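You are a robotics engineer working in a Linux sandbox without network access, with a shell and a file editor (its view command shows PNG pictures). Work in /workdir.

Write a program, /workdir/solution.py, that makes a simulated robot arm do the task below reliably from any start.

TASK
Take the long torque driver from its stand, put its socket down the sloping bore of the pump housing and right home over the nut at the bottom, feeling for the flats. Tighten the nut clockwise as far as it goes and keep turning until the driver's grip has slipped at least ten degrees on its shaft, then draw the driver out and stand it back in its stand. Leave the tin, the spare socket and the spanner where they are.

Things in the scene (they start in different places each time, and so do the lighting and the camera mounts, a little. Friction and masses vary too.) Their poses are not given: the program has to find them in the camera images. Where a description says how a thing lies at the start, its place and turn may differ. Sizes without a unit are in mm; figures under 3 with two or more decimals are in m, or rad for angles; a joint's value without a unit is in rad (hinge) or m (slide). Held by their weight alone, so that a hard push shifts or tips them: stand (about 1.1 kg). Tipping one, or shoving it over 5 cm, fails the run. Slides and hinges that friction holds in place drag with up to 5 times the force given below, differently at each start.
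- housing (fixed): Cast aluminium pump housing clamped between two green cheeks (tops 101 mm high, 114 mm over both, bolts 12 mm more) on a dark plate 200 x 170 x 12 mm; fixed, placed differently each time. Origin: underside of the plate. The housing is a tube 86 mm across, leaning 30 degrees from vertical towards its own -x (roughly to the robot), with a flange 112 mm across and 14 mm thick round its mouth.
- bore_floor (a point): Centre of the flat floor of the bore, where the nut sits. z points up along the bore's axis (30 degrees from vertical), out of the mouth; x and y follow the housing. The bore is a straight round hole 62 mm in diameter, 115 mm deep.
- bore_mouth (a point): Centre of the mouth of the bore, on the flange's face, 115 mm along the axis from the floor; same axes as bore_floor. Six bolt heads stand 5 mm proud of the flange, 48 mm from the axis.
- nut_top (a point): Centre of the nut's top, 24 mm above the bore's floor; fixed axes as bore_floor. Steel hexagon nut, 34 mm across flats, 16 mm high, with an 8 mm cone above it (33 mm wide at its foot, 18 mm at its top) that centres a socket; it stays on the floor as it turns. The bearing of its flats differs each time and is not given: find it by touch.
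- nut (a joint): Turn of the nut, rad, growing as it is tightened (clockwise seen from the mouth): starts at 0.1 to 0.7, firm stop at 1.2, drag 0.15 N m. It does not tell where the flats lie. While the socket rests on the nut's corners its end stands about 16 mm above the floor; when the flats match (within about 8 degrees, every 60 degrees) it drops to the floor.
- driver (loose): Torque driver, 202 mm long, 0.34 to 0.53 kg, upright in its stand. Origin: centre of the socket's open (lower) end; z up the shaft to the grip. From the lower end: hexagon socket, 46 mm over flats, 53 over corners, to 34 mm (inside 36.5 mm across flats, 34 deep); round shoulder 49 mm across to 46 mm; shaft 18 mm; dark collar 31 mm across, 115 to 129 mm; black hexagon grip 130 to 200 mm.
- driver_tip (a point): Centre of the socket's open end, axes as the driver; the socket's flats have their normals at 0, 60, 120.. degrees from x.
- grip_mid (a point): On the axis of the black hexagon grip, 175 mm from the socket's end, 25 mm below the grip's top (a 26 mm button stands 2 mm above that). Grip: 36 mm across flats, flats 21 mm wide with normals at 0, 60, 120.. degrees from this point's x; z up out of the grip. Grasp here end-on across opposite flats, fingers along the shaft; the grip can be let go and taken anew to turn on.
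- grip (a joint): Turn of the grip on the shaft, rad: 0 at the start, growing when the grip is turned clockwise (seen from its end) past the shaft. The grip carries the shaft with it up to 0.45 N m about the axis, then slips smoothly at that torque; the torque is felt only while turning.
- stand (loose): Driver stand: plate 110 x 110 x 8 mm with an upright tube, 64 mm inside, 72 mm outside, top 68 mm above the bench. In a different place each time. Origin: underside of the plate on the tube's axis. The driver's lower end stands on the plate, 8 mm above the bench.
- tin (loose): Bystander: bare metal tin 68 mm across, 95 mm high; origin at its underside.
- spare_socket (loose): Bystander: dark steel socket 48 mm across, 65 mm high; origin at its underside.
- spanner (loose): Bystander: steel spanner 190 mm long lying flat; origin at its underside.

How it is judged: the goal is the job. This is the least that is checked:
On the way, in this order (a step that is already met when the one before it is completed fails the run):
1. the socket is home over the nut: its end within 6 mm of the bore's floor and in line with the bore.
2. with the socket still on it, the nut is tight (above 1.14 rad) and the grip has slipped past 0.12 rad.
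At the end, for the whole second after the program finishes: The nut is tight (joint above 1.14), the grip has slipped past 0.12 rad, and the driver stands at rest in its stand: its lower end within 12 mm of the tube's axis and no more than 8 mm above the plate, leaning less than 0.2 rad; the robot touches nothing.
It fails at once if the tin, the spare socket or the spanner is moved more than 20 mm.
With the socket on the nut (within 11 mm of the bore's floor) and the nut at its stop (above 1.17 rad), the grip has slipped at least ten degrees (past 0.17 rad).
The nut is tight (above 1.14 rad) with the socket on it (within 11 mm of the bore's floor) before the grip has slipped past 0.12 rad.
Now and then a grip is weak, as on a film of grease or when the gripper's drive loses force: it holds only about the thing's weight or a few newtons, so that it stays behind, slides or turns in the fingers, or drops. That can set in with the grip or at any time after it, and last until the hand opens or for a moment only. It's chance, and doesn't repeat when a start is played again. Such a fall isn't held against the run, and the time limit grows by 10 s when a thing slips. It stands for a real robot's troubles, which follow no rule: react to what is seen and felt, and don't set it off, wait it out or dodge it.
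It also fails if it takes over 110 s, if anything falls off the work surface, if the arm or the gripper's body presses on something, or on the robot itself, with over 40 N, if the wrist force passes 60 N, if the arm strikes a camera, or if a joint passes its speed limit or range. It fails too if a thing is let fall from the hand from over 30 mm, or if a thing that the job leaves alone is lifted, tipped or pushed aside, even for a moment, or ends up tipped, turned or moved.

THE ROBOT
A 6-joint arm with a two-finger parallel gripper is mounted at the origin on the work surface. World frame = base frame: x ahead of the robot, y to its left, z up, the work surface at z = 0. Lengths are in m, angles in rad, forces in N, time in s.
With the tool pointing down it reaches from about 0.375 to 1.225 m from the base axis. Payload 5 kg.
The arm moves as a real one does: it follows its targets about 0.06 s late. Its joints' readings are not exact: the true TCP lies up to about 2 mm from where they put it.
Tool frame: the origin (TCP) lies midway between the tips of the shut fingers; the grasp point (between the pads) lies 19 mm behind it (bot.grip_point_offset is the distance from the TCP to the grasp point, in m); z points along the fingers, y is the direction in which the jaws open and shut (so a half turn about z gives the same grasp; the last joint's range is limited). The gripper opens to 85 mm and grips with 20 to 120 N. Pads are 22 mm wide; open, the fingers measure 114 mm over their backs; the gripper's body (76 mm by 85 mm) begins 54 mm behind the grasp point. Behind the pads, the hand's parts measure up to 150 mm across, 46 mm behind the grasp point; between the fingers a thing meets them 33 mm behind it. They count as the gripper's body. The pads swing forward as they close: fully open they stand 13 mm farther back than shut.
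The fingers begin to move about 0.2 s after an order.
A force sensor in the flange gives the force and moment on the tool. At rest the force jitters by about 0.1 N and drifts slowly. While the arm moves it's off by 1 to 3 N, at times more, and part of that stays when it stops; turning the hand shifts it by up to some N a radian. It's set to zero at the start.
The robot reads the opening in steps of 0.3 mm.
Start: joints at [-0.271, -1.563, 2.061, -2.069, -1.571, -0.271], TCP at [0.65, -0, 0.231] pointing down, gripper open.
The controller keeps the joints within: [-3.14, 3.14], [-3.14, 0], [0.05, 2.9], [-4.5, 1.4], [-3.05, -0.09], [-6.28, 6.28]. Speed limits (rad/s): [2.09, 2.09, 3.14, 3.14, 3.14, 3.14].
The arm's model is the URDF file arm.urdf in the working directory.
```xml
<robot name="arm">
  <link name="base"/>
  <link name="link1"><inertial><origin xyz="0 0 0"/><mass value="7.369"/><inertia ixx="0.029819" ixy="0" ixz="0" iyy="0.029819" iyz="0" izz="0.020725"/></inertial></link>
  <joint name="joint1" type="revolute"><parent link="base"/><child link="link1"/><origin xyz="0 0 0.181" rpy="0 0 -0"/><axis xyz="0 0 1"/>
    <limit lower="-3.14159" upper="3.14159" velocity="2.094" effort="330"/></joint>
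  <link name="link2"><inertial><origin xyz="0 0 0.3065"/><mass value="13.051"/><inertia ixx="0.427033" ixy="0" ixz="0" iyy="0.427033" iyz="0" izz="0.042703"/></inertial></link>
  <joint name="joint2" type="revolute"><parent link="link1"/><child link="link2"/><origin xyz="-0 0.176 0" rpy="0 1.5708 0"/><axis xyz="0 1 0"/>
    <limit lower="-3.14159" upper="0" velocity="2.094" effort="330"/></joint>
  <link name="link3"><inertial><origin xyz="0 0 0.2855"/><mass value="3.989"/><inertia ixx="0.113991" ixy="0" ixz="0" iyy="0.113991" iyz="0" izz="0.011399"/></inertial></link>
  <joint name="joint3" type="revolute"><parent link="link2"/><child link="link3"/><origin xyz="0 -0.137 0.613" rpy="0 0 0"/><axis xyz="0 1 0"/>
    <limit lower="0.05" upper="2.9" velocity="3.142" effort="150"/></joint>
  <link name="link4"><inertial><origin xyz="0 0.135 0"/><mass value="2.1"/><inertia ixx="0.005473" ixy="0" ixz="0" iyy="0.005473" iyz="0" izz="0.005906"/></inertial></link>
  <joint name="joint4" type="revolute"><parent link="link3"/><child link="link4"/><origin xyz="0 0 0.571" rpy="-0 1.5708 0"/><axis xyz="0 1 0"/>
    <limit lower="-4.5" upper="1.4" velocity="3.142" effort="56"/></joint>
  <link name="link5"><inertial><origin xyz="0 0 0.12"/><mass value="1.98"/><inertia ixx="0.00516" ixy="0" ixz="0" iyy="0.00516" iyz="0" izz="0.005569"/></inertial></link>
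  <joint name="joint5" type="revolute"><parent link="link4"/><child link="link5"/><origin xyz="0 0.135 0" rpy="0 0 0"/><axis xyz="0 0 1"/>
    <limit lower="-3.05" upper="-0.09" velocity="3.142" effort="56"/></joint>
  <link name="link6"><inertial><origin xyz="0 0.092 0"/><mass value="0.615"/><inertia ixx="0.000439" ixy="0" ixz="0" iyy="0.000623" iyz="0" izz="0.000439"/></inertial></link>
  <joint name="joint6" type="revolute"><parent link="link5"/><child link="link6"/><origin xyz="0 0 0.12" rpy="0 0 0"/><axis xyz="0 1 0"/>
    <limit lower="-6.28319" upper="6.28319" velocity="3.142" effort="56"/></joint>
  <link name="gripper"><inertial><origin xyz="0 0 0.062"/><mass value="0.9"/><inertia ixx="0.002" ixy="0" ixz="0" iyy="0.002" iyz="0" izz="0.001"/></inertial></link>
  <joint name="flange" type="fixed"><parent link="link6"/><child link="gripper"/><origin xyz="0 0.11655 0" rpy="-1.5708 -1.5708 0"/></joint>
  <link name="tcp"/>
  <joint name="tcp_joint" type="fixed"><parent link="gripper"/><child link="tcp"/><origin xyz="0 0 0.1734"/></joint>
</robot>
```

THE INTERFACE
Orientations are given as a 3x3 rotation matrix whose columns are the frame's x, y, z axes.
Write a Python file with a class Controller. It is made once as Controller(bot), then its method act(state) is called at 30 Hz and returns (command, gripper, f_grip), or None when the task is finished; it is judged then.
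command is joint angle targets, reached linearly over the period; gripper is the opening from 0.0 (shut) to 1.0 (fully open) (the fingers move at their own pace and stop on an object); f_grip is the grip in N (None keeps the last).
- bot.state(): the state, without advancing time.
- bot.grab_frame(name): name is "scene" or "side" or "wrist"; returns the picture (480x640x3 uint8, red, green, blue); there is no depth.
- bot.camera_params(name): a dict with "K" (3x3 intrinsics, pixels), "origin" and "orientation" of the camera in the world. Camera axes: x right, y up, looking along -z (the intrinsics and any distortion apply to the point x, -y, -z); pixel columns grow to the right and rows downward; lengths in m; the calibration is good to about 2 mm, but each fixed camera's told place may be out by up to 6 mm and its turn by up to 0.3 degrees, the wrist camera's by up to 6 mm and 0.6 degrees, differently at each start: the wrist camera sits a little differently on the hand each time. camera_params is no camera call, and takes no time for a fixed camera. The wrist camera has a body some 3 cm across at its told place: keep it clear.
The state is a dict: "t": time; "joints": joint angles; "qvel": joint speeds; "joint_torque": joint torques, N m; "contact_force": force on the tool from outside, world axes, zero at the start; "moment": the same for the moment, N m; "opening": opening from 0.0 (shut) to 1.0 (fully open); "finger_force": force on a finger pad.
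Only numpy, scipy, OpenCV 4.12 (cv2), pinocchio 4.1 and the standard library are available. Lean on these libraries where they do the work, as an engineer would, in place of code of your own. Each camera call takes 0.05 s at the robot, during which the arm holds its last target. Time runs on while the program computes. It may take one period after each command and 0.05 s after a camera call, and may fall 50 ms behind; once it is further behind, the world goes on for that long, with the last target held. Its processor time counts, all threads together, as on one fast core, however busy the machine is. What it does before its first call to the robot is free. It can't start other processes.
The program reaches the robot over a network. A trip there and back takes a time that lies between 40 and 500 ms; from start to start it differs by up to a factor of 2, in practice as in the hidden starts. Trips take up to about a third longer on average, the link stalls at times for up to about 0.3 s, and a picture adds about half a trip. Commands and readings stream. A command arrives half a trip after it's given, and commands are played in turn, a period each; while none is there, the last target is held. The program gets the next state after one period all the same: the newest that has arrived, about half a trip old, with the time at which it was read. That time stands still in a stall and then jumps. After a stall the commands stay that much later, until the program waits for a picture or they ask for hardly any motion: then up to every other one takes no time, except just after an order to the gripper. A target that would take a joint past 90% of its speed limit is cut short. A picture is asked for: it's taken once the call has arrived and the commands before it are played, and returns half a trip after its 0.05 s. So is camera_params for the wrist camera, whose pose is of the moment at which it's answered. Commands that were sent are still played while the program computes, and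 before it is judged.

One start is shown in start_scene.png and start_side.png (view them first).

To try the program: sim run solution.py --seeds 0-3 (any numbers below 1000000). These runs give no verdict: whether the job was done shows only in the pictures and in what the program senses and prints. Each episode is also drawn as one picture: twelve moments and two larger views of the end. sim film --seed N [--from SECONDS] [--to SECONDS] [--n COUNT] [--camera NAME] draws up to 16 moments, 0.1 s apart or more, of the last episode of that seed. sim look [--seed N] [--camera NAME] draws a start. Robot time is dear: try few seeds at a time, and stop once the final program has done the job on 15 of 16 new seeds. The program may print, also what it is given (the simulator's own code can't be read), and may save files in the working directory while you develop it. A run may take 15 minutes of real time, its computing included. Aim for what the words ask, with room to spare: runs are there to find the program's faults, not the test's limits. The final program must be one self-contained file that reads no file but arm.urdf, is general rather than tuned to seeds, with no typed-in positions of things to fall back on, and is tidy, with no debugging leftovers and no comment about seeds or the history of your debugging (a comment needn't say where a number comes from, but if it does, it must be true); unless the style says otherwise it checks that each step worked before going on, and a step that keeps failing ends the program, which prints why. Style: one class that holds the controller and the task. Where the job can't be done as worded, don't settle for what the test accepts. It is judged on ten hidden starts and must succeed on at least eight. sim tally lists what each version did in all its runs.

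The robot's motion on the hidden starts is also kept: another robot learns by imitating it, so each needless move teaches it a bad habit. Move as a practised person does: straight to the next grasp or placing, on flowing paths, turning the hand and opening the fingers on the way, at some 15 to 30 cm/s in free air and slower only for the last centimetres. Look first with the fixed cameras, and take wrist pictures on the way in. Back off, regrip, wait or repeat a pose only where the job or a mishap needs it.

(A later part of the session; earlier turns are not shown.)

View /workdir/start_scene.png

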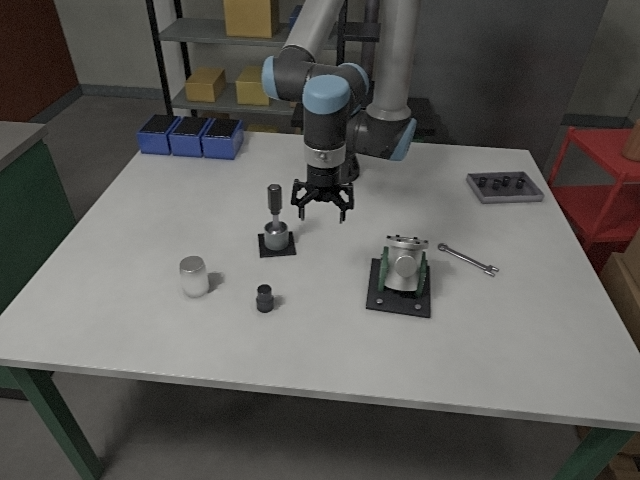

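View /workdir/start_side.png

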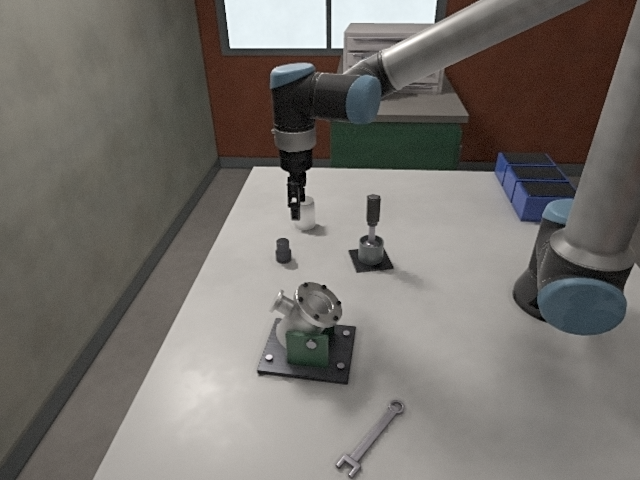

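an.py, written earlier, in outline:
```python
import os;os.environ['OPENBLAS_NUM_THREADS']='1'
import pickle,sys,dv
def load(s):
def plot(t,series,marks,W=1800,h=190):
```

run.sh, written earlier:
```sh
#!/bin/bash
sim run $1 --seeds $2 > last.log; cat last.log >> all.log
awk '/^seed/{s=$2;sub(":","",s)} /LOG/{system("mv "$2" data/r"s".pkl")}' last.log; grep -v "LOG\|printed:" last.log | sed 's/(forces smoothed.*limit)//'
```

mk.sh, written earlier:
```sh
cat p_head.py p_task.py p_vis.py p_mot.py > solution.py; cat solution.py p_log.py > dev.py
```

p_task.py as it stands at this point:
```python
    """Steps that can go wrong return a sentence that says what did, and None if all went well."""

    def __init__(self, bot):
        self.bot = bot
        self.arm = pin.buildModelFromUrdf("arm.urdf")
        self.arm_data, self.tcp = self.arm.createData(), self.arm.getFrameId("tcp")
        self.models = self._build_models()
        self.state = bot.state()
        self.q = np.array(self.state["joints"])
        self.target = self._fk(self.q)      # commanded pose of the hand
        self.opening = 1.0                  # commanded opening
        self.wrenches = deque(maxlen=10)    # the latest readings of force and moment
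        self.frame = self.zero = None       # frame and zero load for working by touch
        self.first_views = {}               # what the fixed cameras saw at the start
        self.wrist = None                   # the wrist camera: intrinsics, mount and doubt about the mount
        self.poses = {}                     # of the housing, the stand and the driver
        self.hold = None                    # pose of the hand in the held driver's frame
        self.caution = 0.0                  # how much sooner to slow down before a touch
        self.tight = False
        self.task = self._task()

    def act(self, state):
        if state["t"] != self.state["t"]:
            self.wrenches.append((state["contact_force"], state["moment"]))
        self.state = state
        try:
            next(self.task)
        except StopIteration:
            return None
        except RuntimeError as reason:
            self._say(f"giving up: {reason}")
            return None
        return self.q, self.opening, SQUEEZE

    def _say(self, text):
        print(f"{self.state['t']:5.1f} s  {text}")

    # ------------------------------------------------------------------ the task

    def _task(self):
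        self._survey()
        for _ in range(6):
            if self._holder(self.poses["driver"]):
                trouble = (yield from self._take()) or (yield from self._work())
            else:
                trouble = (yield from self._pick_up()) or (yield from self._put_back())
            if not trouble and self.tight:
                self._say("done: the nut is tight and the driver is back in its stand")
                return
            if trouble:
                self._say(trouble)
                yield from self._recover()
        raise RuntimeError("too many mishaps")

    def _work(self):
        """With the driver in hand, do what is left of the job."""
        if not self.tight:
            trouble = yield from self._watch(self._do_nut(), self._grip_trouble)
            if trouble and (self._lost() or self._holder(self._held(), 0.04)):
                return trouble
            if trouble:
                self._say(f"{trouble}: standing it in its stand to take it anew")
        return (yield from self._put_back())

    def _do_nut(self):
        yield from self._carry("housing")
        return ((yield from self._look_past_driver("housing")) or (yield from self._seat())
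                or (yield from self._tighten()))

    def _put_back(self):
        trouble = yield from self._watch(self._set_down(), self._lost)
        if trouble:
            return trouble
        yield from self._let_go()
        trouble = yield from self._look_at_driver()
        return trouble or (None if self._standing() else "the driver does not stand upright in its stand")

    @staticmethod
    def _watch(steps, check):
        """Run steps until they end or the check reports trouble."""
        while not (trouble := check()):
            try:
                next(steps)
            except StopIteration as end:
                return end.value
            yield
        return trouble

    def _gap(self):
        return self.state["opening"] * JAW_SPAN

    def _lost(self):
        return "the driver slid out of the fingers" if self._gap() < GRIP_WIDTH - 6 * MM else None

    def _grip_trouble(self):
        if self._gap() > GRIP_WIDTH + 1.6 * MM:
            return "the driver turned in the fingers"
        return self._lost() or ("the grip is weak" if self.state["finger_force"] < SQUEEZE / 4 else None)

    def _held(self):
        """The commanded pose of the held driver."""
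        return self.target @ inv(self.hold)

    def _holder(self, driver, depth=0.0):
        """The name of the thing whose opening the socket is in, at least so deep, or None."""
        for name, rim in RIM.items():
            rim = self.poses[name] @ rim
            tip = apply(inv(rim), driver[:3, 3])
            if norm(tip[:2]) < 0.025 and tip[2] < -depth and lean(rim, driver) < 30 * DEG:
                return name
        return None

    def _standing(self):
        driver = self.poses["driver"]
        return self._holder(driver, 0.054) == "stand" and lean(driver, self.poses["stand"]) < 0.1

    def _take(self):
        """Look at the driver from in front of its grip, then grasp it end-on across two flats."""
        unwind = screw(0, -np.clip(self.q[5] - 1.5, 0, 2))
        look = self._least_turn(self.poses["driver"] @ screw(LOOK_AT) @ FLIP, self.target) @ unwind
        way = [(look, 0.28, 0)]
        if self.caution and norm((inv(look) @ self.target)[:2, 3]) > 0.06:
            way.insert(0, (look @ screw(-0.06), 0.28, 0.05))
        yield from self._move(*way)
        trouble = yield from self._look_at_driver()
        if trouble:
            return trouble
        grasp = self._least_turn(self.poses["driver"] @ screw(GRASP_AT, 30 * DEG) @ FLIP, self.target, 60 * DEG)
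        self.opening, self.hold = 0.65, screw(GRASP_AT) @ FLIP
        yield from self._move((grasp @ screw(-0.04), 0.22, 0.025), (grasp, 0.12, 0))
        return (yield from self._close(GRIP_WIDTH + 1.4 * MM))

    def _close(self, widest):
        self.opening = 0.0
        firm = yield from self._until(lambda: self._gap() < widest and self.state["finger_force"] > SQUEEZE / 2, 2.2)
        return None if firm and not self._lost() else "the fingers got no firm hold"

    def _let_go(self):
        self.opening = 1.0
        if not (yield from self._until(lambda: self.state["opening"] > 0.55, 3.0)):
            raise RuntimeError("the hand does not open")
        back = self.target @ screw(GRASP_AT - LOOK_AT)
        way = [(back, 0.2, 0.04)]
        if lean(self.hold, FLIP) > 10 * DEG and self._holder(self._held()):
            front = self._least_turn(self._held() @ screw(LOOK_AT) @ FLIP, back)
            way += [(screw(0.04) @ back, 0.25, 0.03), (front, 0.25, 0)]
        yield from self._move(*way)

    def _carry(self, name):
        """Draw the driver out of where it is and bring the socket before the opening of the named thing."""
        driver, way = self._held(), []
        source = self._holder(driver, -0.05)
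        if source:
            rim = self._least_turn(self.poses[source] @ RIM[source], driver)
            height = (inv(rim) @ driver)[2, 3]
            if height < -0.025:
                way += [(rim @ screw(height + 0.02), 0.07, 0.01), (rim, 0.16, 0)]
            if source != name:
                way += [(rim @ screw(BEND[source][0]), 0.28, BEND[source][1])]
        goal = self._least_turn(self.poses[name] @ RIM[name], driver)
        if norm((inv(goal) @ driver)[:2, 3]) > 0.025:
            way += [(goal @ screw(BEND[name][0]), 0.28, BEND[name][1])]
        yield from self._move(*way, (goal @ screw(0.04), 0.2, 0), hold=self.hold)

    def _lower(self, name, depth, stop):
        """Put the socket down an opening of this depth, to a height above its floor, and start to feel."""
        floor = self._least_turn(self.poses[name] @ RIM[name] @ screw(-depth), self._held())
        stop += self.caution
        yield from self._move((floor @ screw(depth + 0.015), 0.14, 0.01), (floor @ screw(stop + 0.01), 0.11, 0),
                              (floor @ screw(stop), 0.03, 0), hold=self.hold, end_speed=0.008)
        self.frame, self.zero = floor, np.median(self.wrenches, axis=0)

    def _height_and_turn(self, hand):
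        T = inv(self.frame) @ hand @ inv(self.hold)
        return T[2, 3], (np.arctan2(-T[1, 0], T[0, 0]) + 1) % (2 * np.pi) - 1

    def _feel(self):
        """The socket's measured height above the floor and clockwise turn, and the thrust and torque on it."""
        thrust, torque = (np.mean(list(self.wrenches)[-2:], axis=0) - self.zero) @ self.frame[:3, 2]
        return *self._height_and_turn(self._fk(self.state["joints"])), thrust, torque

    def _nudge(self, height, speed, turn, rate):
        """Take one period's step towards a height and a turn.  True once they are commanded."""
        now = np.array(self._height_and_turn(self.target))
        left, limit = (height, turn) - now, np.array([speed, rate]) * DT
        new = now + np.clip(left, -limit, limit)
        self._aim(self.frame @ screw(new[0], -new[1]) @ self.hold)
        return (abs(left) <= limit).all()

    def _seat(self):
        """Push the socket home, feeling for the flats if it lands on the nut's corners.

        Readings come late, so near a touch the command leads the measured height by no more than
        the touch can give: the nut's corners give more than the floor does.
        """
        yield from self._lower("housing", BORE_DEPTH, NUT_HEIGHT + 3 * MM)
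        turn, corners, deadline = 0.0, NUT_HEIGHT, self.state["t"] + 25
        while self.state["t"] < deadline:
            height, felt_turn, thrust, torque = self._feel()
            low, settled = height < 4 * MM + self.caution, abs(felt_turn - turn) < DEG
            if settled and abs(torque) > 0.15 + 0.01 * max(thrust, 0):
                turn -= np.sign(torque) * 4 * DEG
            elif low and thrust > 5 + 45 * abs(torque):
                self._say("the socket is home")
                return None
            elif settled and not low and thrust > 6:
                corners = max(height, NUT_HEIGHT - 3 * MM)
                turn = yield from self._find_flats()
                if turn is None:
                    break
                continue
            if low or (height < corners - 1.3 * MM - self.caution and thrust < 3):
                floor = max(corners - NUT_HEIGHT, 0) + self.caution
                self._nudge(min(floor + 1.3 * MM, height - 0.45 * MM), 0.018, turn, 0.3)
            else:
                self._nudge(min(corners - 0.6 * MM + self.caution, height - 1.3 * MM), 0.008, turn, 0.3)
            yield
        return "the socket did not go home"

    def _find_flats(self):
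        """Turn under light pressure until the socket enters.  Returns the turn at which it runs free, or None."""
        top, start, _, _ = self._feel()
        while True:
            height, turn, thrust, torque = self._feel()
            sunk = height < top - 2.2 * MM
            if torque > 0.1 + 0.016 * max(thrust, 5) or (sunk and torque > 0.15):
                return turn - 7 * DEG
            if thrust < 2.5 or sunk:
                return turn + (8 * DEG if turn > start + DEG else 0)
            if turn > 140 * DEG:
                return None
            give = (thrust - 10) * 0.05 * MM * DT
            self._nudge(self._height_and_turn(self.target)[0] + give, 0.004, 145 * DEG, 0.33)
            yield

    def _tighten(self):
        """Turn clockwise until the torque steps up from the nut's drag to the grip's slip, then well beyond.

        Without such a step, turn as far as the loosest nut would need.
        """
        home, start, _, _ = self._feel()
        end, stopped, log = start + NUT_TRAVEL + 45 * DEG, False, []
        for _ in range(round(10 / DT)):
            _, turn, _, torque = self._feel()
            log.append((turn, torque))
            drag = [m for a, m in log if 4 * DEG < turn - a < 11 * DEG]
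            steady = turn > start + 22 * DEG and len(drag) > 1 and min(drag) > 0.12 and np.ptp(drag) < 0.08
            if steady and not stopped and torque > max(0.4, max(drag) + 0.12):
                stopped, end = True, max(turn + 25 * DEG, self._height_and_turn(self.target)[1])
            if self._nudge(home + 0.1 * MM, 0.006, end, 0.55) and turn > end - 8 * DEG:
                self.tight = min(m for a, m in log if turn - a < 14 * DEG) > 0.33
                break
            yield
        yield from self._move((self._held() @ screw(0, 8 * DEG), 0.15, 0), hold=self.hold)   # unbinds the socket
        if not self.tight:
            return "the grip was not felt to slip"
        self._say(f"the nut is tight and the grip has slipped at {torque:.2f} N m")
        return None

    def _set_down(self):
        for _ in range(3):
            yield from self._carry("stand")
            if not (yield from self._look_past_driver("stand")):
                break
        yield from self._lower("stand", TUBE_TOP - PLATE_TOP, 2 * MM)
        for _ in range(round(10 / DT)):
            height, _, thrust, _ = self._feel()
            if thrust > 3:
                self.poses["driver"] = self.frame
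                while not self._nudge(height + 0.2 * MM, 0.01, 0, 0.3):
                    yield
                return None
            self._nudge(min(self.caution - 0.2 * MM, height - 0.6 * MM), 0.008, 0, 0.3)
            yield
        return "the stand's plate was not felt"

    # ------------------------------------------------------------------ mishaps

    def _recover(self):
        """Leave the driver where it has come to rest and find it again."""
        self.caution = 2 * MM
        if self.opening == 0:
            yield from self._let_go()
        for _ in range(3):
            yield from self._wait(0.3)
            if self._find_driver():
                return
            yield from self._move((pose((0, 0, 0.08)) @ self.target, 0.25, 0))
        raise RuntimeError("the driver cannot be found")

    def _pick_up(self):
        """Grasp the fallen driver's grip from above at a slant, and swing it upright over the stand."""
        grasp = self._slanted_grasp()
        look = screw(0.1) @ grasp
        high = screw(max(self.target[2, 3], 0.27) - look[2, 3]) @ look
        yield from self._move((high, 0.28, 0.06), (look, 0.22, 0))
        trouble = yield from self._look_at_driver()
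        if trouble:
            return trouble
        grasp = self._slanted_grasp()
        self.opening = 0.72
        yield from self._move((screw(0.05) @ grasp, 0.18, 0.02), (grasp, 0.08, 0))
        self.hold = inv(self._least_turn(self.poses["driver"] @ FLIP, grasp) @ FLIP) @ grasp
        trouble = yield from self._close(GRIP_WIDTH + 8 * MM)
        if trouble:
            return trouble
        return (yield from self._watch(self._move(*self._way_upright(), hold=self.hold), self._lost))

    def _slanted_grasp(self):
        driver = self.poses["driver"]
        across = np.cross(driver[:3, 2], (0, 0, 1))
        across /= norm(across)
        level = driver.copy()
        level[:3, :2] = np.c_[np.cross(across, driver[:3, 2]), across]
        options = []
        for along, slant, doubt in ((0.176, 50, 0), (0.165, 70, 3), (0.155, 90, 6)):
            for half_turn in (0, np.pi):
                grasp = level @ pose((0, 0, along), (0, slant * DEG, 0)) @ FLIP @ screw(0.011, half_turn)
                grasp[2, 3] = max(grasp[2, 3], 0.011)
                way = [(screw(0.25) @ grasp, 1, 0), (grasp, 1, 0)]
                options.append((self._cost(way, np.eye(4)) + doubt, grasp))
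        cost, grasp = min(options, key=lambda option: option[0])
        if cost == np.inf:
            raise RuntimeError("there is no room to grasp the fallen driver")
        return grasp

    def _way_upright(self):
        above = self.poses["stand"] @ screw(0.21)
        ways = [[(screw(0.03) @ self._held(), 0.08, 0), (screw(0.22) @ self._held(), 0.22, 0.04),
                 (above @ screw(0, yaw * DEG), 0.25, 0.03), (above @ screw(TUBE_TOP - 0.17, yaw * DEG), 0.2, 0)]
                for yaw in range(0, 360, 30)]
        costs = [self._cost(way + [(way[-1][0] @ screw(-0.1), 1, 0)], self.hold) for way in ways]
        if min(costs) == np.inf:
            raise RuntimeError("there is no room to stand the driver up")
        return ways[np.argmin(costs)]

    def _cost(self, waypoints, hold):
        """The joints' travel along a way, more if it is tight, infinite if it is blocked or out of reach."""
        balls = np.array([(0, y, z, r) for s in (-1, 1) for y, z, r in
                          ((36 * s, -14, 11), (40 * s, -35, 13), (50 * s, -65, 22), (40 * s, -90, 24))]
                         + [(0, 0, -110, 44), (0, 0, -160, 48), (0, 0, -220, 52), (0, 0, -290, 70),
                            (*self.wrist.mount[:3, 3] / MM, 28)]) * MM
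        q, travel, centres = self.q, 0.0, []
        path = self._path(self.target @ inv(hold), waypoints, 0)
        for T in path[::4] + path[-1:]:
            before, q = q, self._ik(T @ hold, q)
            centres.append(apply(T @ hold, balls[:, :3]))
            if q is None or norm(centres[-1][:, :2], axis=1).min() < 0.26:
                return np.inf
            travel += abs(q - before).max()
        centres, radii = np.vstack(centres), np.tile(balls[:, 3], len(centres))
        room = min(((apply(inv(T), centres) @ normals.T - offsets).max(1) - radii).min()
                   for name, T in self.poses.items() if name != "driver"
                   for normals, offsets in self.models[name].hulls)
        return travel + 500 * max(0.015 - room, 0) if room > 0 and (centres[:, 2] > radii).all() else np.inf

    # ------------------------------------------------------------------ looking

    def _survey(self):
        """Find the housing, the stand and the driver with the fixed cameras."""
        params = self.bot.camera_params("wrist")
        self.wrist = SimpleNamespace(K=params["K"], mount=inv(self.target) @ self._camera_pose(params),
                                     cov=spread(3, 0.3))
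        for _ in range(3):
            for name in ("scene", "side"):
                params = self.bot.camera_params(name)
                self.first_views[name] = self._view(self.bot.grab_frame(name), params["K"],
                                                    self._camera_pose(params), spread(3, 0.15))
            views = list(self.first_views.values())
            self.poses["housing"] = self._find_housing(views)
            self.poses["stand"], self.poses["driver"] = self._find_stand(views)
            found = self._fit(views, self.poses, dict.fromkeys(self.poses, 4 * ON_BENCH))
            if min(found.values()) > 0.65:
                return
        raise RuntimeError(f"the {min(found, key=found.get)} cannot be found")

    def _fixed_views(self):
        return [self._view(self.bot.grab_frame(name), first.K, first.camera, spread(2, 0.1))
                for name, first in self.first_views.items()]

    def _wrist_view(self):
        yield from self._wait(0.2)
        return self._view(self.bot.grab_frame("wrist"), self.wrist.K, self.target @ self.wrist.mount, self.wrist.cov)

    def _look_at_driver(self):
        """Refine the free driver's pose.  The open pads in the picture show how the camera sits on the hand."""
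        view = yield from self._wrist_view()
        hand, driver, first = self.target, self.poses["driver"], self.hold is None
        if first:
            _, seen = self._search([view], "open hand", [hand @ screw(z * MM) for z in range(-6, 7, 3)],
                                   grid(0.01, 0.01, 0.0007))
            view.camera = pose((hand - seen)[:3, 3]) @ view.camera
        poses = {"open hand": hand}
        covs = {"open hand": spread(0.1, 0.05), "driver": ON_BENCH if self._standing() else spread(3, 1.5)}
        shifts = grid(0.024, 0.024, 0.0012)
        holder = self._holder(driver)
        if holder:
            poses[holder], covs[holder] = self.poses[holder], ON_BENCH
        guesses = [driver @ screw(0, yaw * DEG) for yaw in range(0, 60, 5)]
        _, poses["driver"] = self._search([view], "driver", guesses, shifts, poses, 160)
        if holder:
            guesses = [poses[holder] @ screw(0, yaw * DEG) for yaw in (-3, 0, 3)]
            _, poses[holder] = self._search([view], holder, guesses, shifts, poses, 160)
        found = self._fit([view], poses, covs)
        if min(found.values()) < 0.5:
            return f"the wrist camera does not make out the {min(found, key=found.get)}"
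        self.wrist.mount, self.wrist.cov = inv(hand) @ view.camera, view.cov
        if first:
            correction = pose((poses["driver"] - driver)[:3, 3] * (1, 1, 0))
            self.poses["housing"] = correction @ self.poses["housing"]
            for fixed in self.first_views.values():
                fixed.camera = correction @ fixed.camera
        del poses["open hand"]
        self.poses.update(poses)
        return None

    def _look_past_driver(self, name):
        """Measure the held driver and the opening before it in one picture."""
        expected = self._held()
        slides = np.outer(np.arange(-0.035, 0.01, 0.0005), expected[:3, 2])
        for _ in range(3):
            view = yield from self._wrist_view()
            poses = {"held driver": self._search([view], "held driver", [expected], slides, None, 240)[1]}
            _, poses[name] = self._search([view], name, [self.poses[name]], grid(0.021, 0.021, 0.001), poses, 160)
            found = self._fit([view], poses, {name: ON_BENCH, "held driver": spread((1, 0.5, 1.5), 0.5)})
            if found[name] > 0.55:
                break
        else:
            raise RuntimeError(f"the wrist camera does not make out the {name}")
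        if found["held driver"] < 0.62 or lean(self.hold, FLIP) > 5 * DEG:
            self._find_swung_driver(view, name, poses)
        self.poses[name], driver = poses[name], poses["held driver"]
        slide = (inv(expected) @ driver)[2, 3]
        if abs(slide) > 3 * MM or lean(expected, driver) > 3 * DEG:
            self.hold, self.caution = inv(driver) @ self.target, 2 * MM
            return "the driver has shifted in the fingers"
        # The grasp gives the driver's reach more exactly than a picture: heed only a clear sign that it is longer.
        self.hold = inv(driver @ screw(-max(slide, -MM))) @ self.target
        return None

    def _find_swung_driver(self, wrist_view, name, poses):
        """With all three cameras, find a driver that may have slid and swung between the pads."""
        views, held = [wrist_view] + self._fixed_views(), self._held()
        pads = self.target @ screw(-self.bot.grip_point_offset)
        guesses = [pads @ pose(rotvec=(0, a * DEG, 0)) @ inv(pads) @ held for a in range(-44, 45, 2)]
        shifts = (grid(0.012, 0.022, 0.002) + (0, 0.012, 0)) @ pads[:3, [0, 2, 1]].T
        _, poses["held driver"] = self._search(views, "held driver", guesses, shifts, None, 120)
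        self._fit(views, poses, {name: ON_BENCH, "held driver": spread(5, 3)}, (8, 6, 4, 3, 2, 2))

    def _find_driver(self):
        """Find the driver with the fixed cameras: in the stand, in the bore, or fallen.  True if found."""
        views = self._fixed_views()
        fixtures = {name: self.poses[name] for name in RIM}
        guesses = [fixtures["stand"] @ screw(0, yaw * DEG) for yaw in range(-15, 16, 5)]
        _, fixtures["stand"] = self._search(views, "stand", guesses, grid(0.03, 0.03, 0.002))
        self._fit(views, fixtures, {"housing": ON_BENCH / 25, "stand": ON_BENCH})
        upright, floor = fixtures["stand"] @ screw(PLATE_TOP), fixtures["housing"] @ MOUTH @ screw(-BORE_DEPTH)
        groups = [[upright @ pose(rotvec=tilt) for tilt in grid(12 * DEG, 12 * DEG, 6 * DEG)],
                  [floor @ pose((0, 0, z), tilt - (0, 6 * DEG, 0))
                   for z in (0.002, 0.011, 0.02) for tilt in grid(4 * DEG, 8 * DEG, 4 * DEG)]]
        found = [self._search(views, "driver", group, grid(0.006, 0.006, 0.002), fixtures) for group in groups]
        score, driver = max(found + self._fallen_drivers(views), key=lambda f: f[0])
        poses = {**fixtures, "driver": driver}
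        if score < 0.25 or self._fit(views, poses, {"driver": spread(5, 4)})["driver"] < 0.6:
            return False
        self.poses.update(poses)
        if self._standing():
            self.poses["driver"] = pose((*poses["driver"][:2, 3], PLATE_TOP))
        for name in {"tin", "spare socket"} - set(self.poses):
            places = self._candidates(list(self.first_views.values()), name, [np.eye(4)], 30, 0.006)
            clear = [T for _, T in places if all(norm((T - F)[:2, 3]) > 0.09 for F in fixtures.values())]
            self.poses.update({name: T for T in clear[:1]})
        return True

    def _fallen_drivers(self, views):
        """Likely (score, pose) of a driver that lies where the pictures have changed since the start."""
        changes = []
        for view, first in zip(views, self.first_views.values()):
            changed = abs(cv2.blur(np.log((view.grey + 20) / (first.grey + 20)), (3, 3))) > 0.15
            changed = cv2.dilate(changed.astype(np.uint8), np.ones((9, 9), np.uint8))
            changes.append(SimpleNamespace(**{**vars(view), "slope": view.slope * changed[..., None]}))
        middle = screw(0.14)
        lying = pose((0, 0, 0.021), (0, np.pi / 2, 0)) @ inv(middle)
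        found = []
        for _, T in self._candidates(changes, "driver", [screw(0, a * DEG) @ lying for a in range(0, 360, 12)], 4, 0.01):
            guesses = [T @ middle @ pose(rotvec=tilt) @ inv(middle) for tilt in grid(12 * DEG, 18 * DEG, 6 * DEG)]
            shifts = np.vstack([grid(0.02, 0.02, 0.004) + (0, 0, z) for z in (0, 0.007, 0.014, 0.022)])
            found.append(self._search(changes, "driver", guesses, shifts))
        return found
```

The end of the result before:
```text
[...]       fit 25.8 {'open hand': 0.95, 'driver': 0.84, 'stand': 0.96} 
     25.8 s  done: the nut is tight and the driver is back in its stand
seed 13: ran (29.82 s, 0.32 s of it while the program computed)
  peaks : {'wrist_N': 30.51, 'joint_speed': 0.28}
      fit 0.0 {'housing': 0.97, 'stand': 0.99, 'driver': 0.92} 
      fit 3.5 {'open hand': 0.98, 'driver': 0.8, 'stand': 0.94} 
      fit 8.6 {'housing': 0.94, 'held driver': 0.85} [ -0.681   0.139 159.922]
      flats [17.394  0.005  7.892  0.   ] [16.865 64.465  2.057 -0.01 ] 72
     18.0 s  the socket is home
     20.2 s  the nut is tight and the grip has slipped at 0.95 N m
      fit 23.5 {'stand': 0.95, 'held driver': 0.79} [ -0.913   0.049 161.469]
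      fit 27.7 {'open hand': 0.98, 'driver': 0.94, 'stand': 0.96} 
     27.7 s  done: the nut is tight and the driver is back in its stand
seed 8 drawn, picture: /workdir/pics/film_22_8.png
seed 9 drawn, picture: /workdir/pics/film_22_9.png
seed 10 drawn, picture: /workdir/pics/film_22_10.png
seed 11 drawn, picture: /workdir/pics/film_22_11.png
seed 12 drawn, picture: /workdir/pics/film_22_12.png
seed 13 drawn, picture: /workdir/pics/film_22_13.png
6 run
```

```bash
cd /workdir; cat > multi.py <<'E'
from an import *
ims=[]
for s in sys.argv[1:]:
    L,F,V=load(s);I=[i for i,l in enumerate(L) if l['frame'] is not None and ('seat' in l['mark'] or 'tighten' in l['mark']) and 'lower' not in l['mark']]
    if not I: continue
    i0=[i for i in I if i-1 not in I][-1];L=L[i0:I[-1]+40];B,hold=L[0]['frame'],L[0]['hold'];t=np.array([l['t'] for l in L])
    D=np.array([inv(B)@l['hand']@inv(hold) for l in L]);C=np.array([inv(B)@l['target']@inv(hold) for l in L])
    f=np.array([l['contact_force'] for l in L])@B[:3,2];m=np.array([l['moment'] for l in L])@B[:3,2];ang=lambda D:-np.unwrap(np.arctan2(D[:,1,0],D[:,0,0]))/DEG
    marks=[(t[i],L[i]['mark'].split('/')[-1]) for i in range(len(L)) if i==0 or L[i]['mark']!=L[i-1]['mark']]
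    ims.append(plot(t,[('z '+s,np.minimum(np.c_[D[:,2,3],C[:,2,3]]*1e3,22)),('ang',np.c_[ang(D),ang(C)]),('Fz',f-f[:4].mean()),('Mz',m-m[0])],marks,660,160))
dv.sheet(ims,3,'pics/p.png')
E
python3 multi.py 8 9 10 11 12 13
```

View /workdir/pics/p.png

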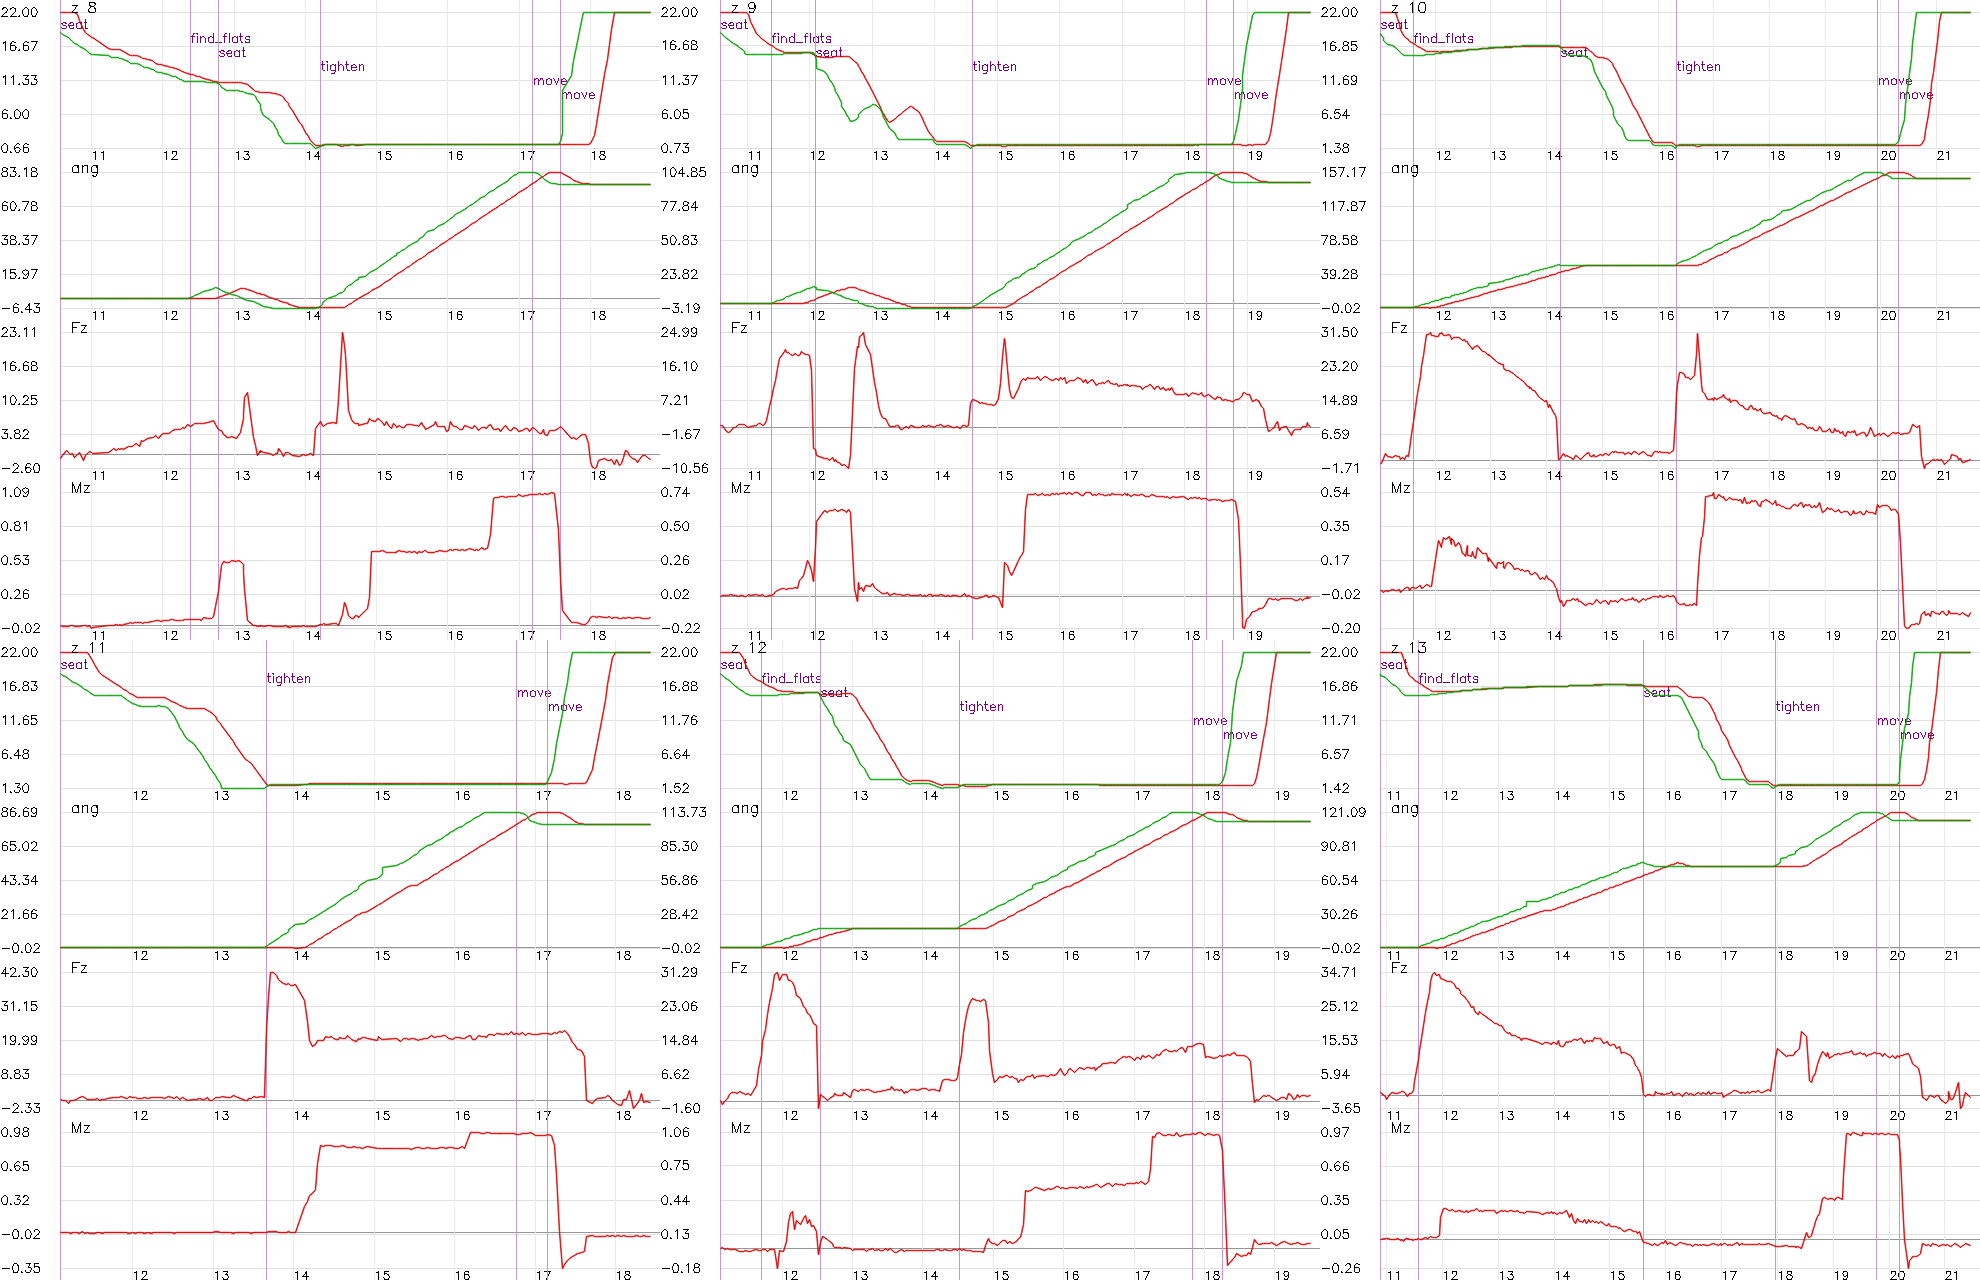

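```bash
cd /workdir; python3 - <<'E'
s=open('p_task.py').read()
a=s.index('        yield from self._lower("housing"');b=s.index('    def _find_flats')
s=s[:a]+'''        yield from self._lower("housing", BORE_DEPTH, NUT_HEIGHT + 4 * MM)
        turn, corners, deadline = 0.0, NUT_HEIGHT + 1.6 * MM + self.caution, self.state["t"] + 25
        while self.state["t"] < deadline:
            height, felt_turn, thrust, torque = self._feel()
            low, entered = height < 4 * MM + self.caution, height < corners - 1.6 * MM - 2 * self.caution
            settled = abs(felt_turn - turn) < DEG
            if height < -4 * MM - self.caution:
                return "the driver slides in the fingers"
            if settled and abs(torque) > 0.2 + 0.01 * max(thrust, 0):
                turn -= np.sign(torque) * 4 * DEG
            elif low and thrust > 5 + 30 * abs(torque):
                self._say("the socket is home")
                return None
            elif settled and not low and thrust > (14 if entered else 6):
                corners = corners if entered else height
                turn = yield from self._find_flats()
                if turn is None:
                    break
                continue
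            if low or (entered and thrust < 3.5 and abs(torque) < 0.2):
                self._nudge(min(corners - NUT_HEIGHT + 1.1 * MM, height - 0.45 * MM), 0.018, turn, 0.3)
            else:
                self._nudge(min(corners - 1.5 * MM, height - 1.3 * MM), 0.008, turn, 0.3)
            yield
        return "the socket did not go home"

'''+s[b:]
s=s.replace('''                return turn - 7 * DEG
''','''                height, turn = self._height_and_turn(self.target)
                while not self._nudge(height, 0.004, turn - 9 * DEG, 0.33):
                    yield
                return turn - 9 * DEG
''')
s=s.replace('''        home, start, _, _ = self._feel()
''','''        home, start, _, idle = self._feel()
        clear = home + 1.2 * MM     # rubbing on the floor would make the grip slip before the nut is tight
        while not self._nudge(clear, 0.012, start, 0.55):
            yield
''').replace("self._nudge(home + 0.1 * MM, 0.006, end","self._nudge(clear, 0.012, end").replace("            log.append((turn, torque))","            torque -= idle\n            log.append((turn, torque))").replace("< 14 * DEG) > 0.33","< 14 * DEG) > 0.25")
open('p_task.py','w').write(s)
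E
sh mk.sh; ./run.sh dev.py 9-11 | grep -v "fit "; python3 multi.py 9 10 11
```

View /workdir/pics/p.png

```text
seed 9: ran (31.58 s, 0.32 s of it while the program computed)
  peaks : {'wrist_N': 26.21, 'joint_speed': 0.32}
      flats [16.707  0.012  7.503  0.005] [16.122 14.804 21.996  0.229] 7
      flats [16.006  7.512 22.976 -0.195] [16.026 42.238  0.236  0.007] 50
     17.7 s  the socket is home
     22.0 s  the nut is tight and the grip has slipped at 0.67 N m
     29.4 s  done: the nut is tight and the driver is back in its stand
seed 10: ran (30.07 s, 0.3 s of it while the program computed)
  peaks : {'wrist_N': 28.04, 'joint_speed': 0.31}
      flats [16.862  0.005  8.062 -0.001] [16.478 41.303  0.035 -0.07 ] 49
     16.5 s  the socket is home
     20.7 s  the nut is tight and the grip has slipped at 0.51 N m
     27.9 s  done: the nut is tight and the driver is back in its stand
seed 11: ran (27.27 s, 0.3 s of it while the program computed)
  peaks : {'wrist_N': 23.83, 'joint_speed': 0.35}
     13.9 s  the socket is home
     17.5 s  the nut is tight and the grip has slipped at 0.97 N m
     25.1 s  done: the nut is tight and the driver is back in its stand
seed 9 drawn, picture: /workdir/pics/film_25_9.png
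seed 10 drawn, picture: /workdir/pics/film_25_10.png
seed 11 drawn, picture: /workdir/pics/film_25_11.png
3 run
```

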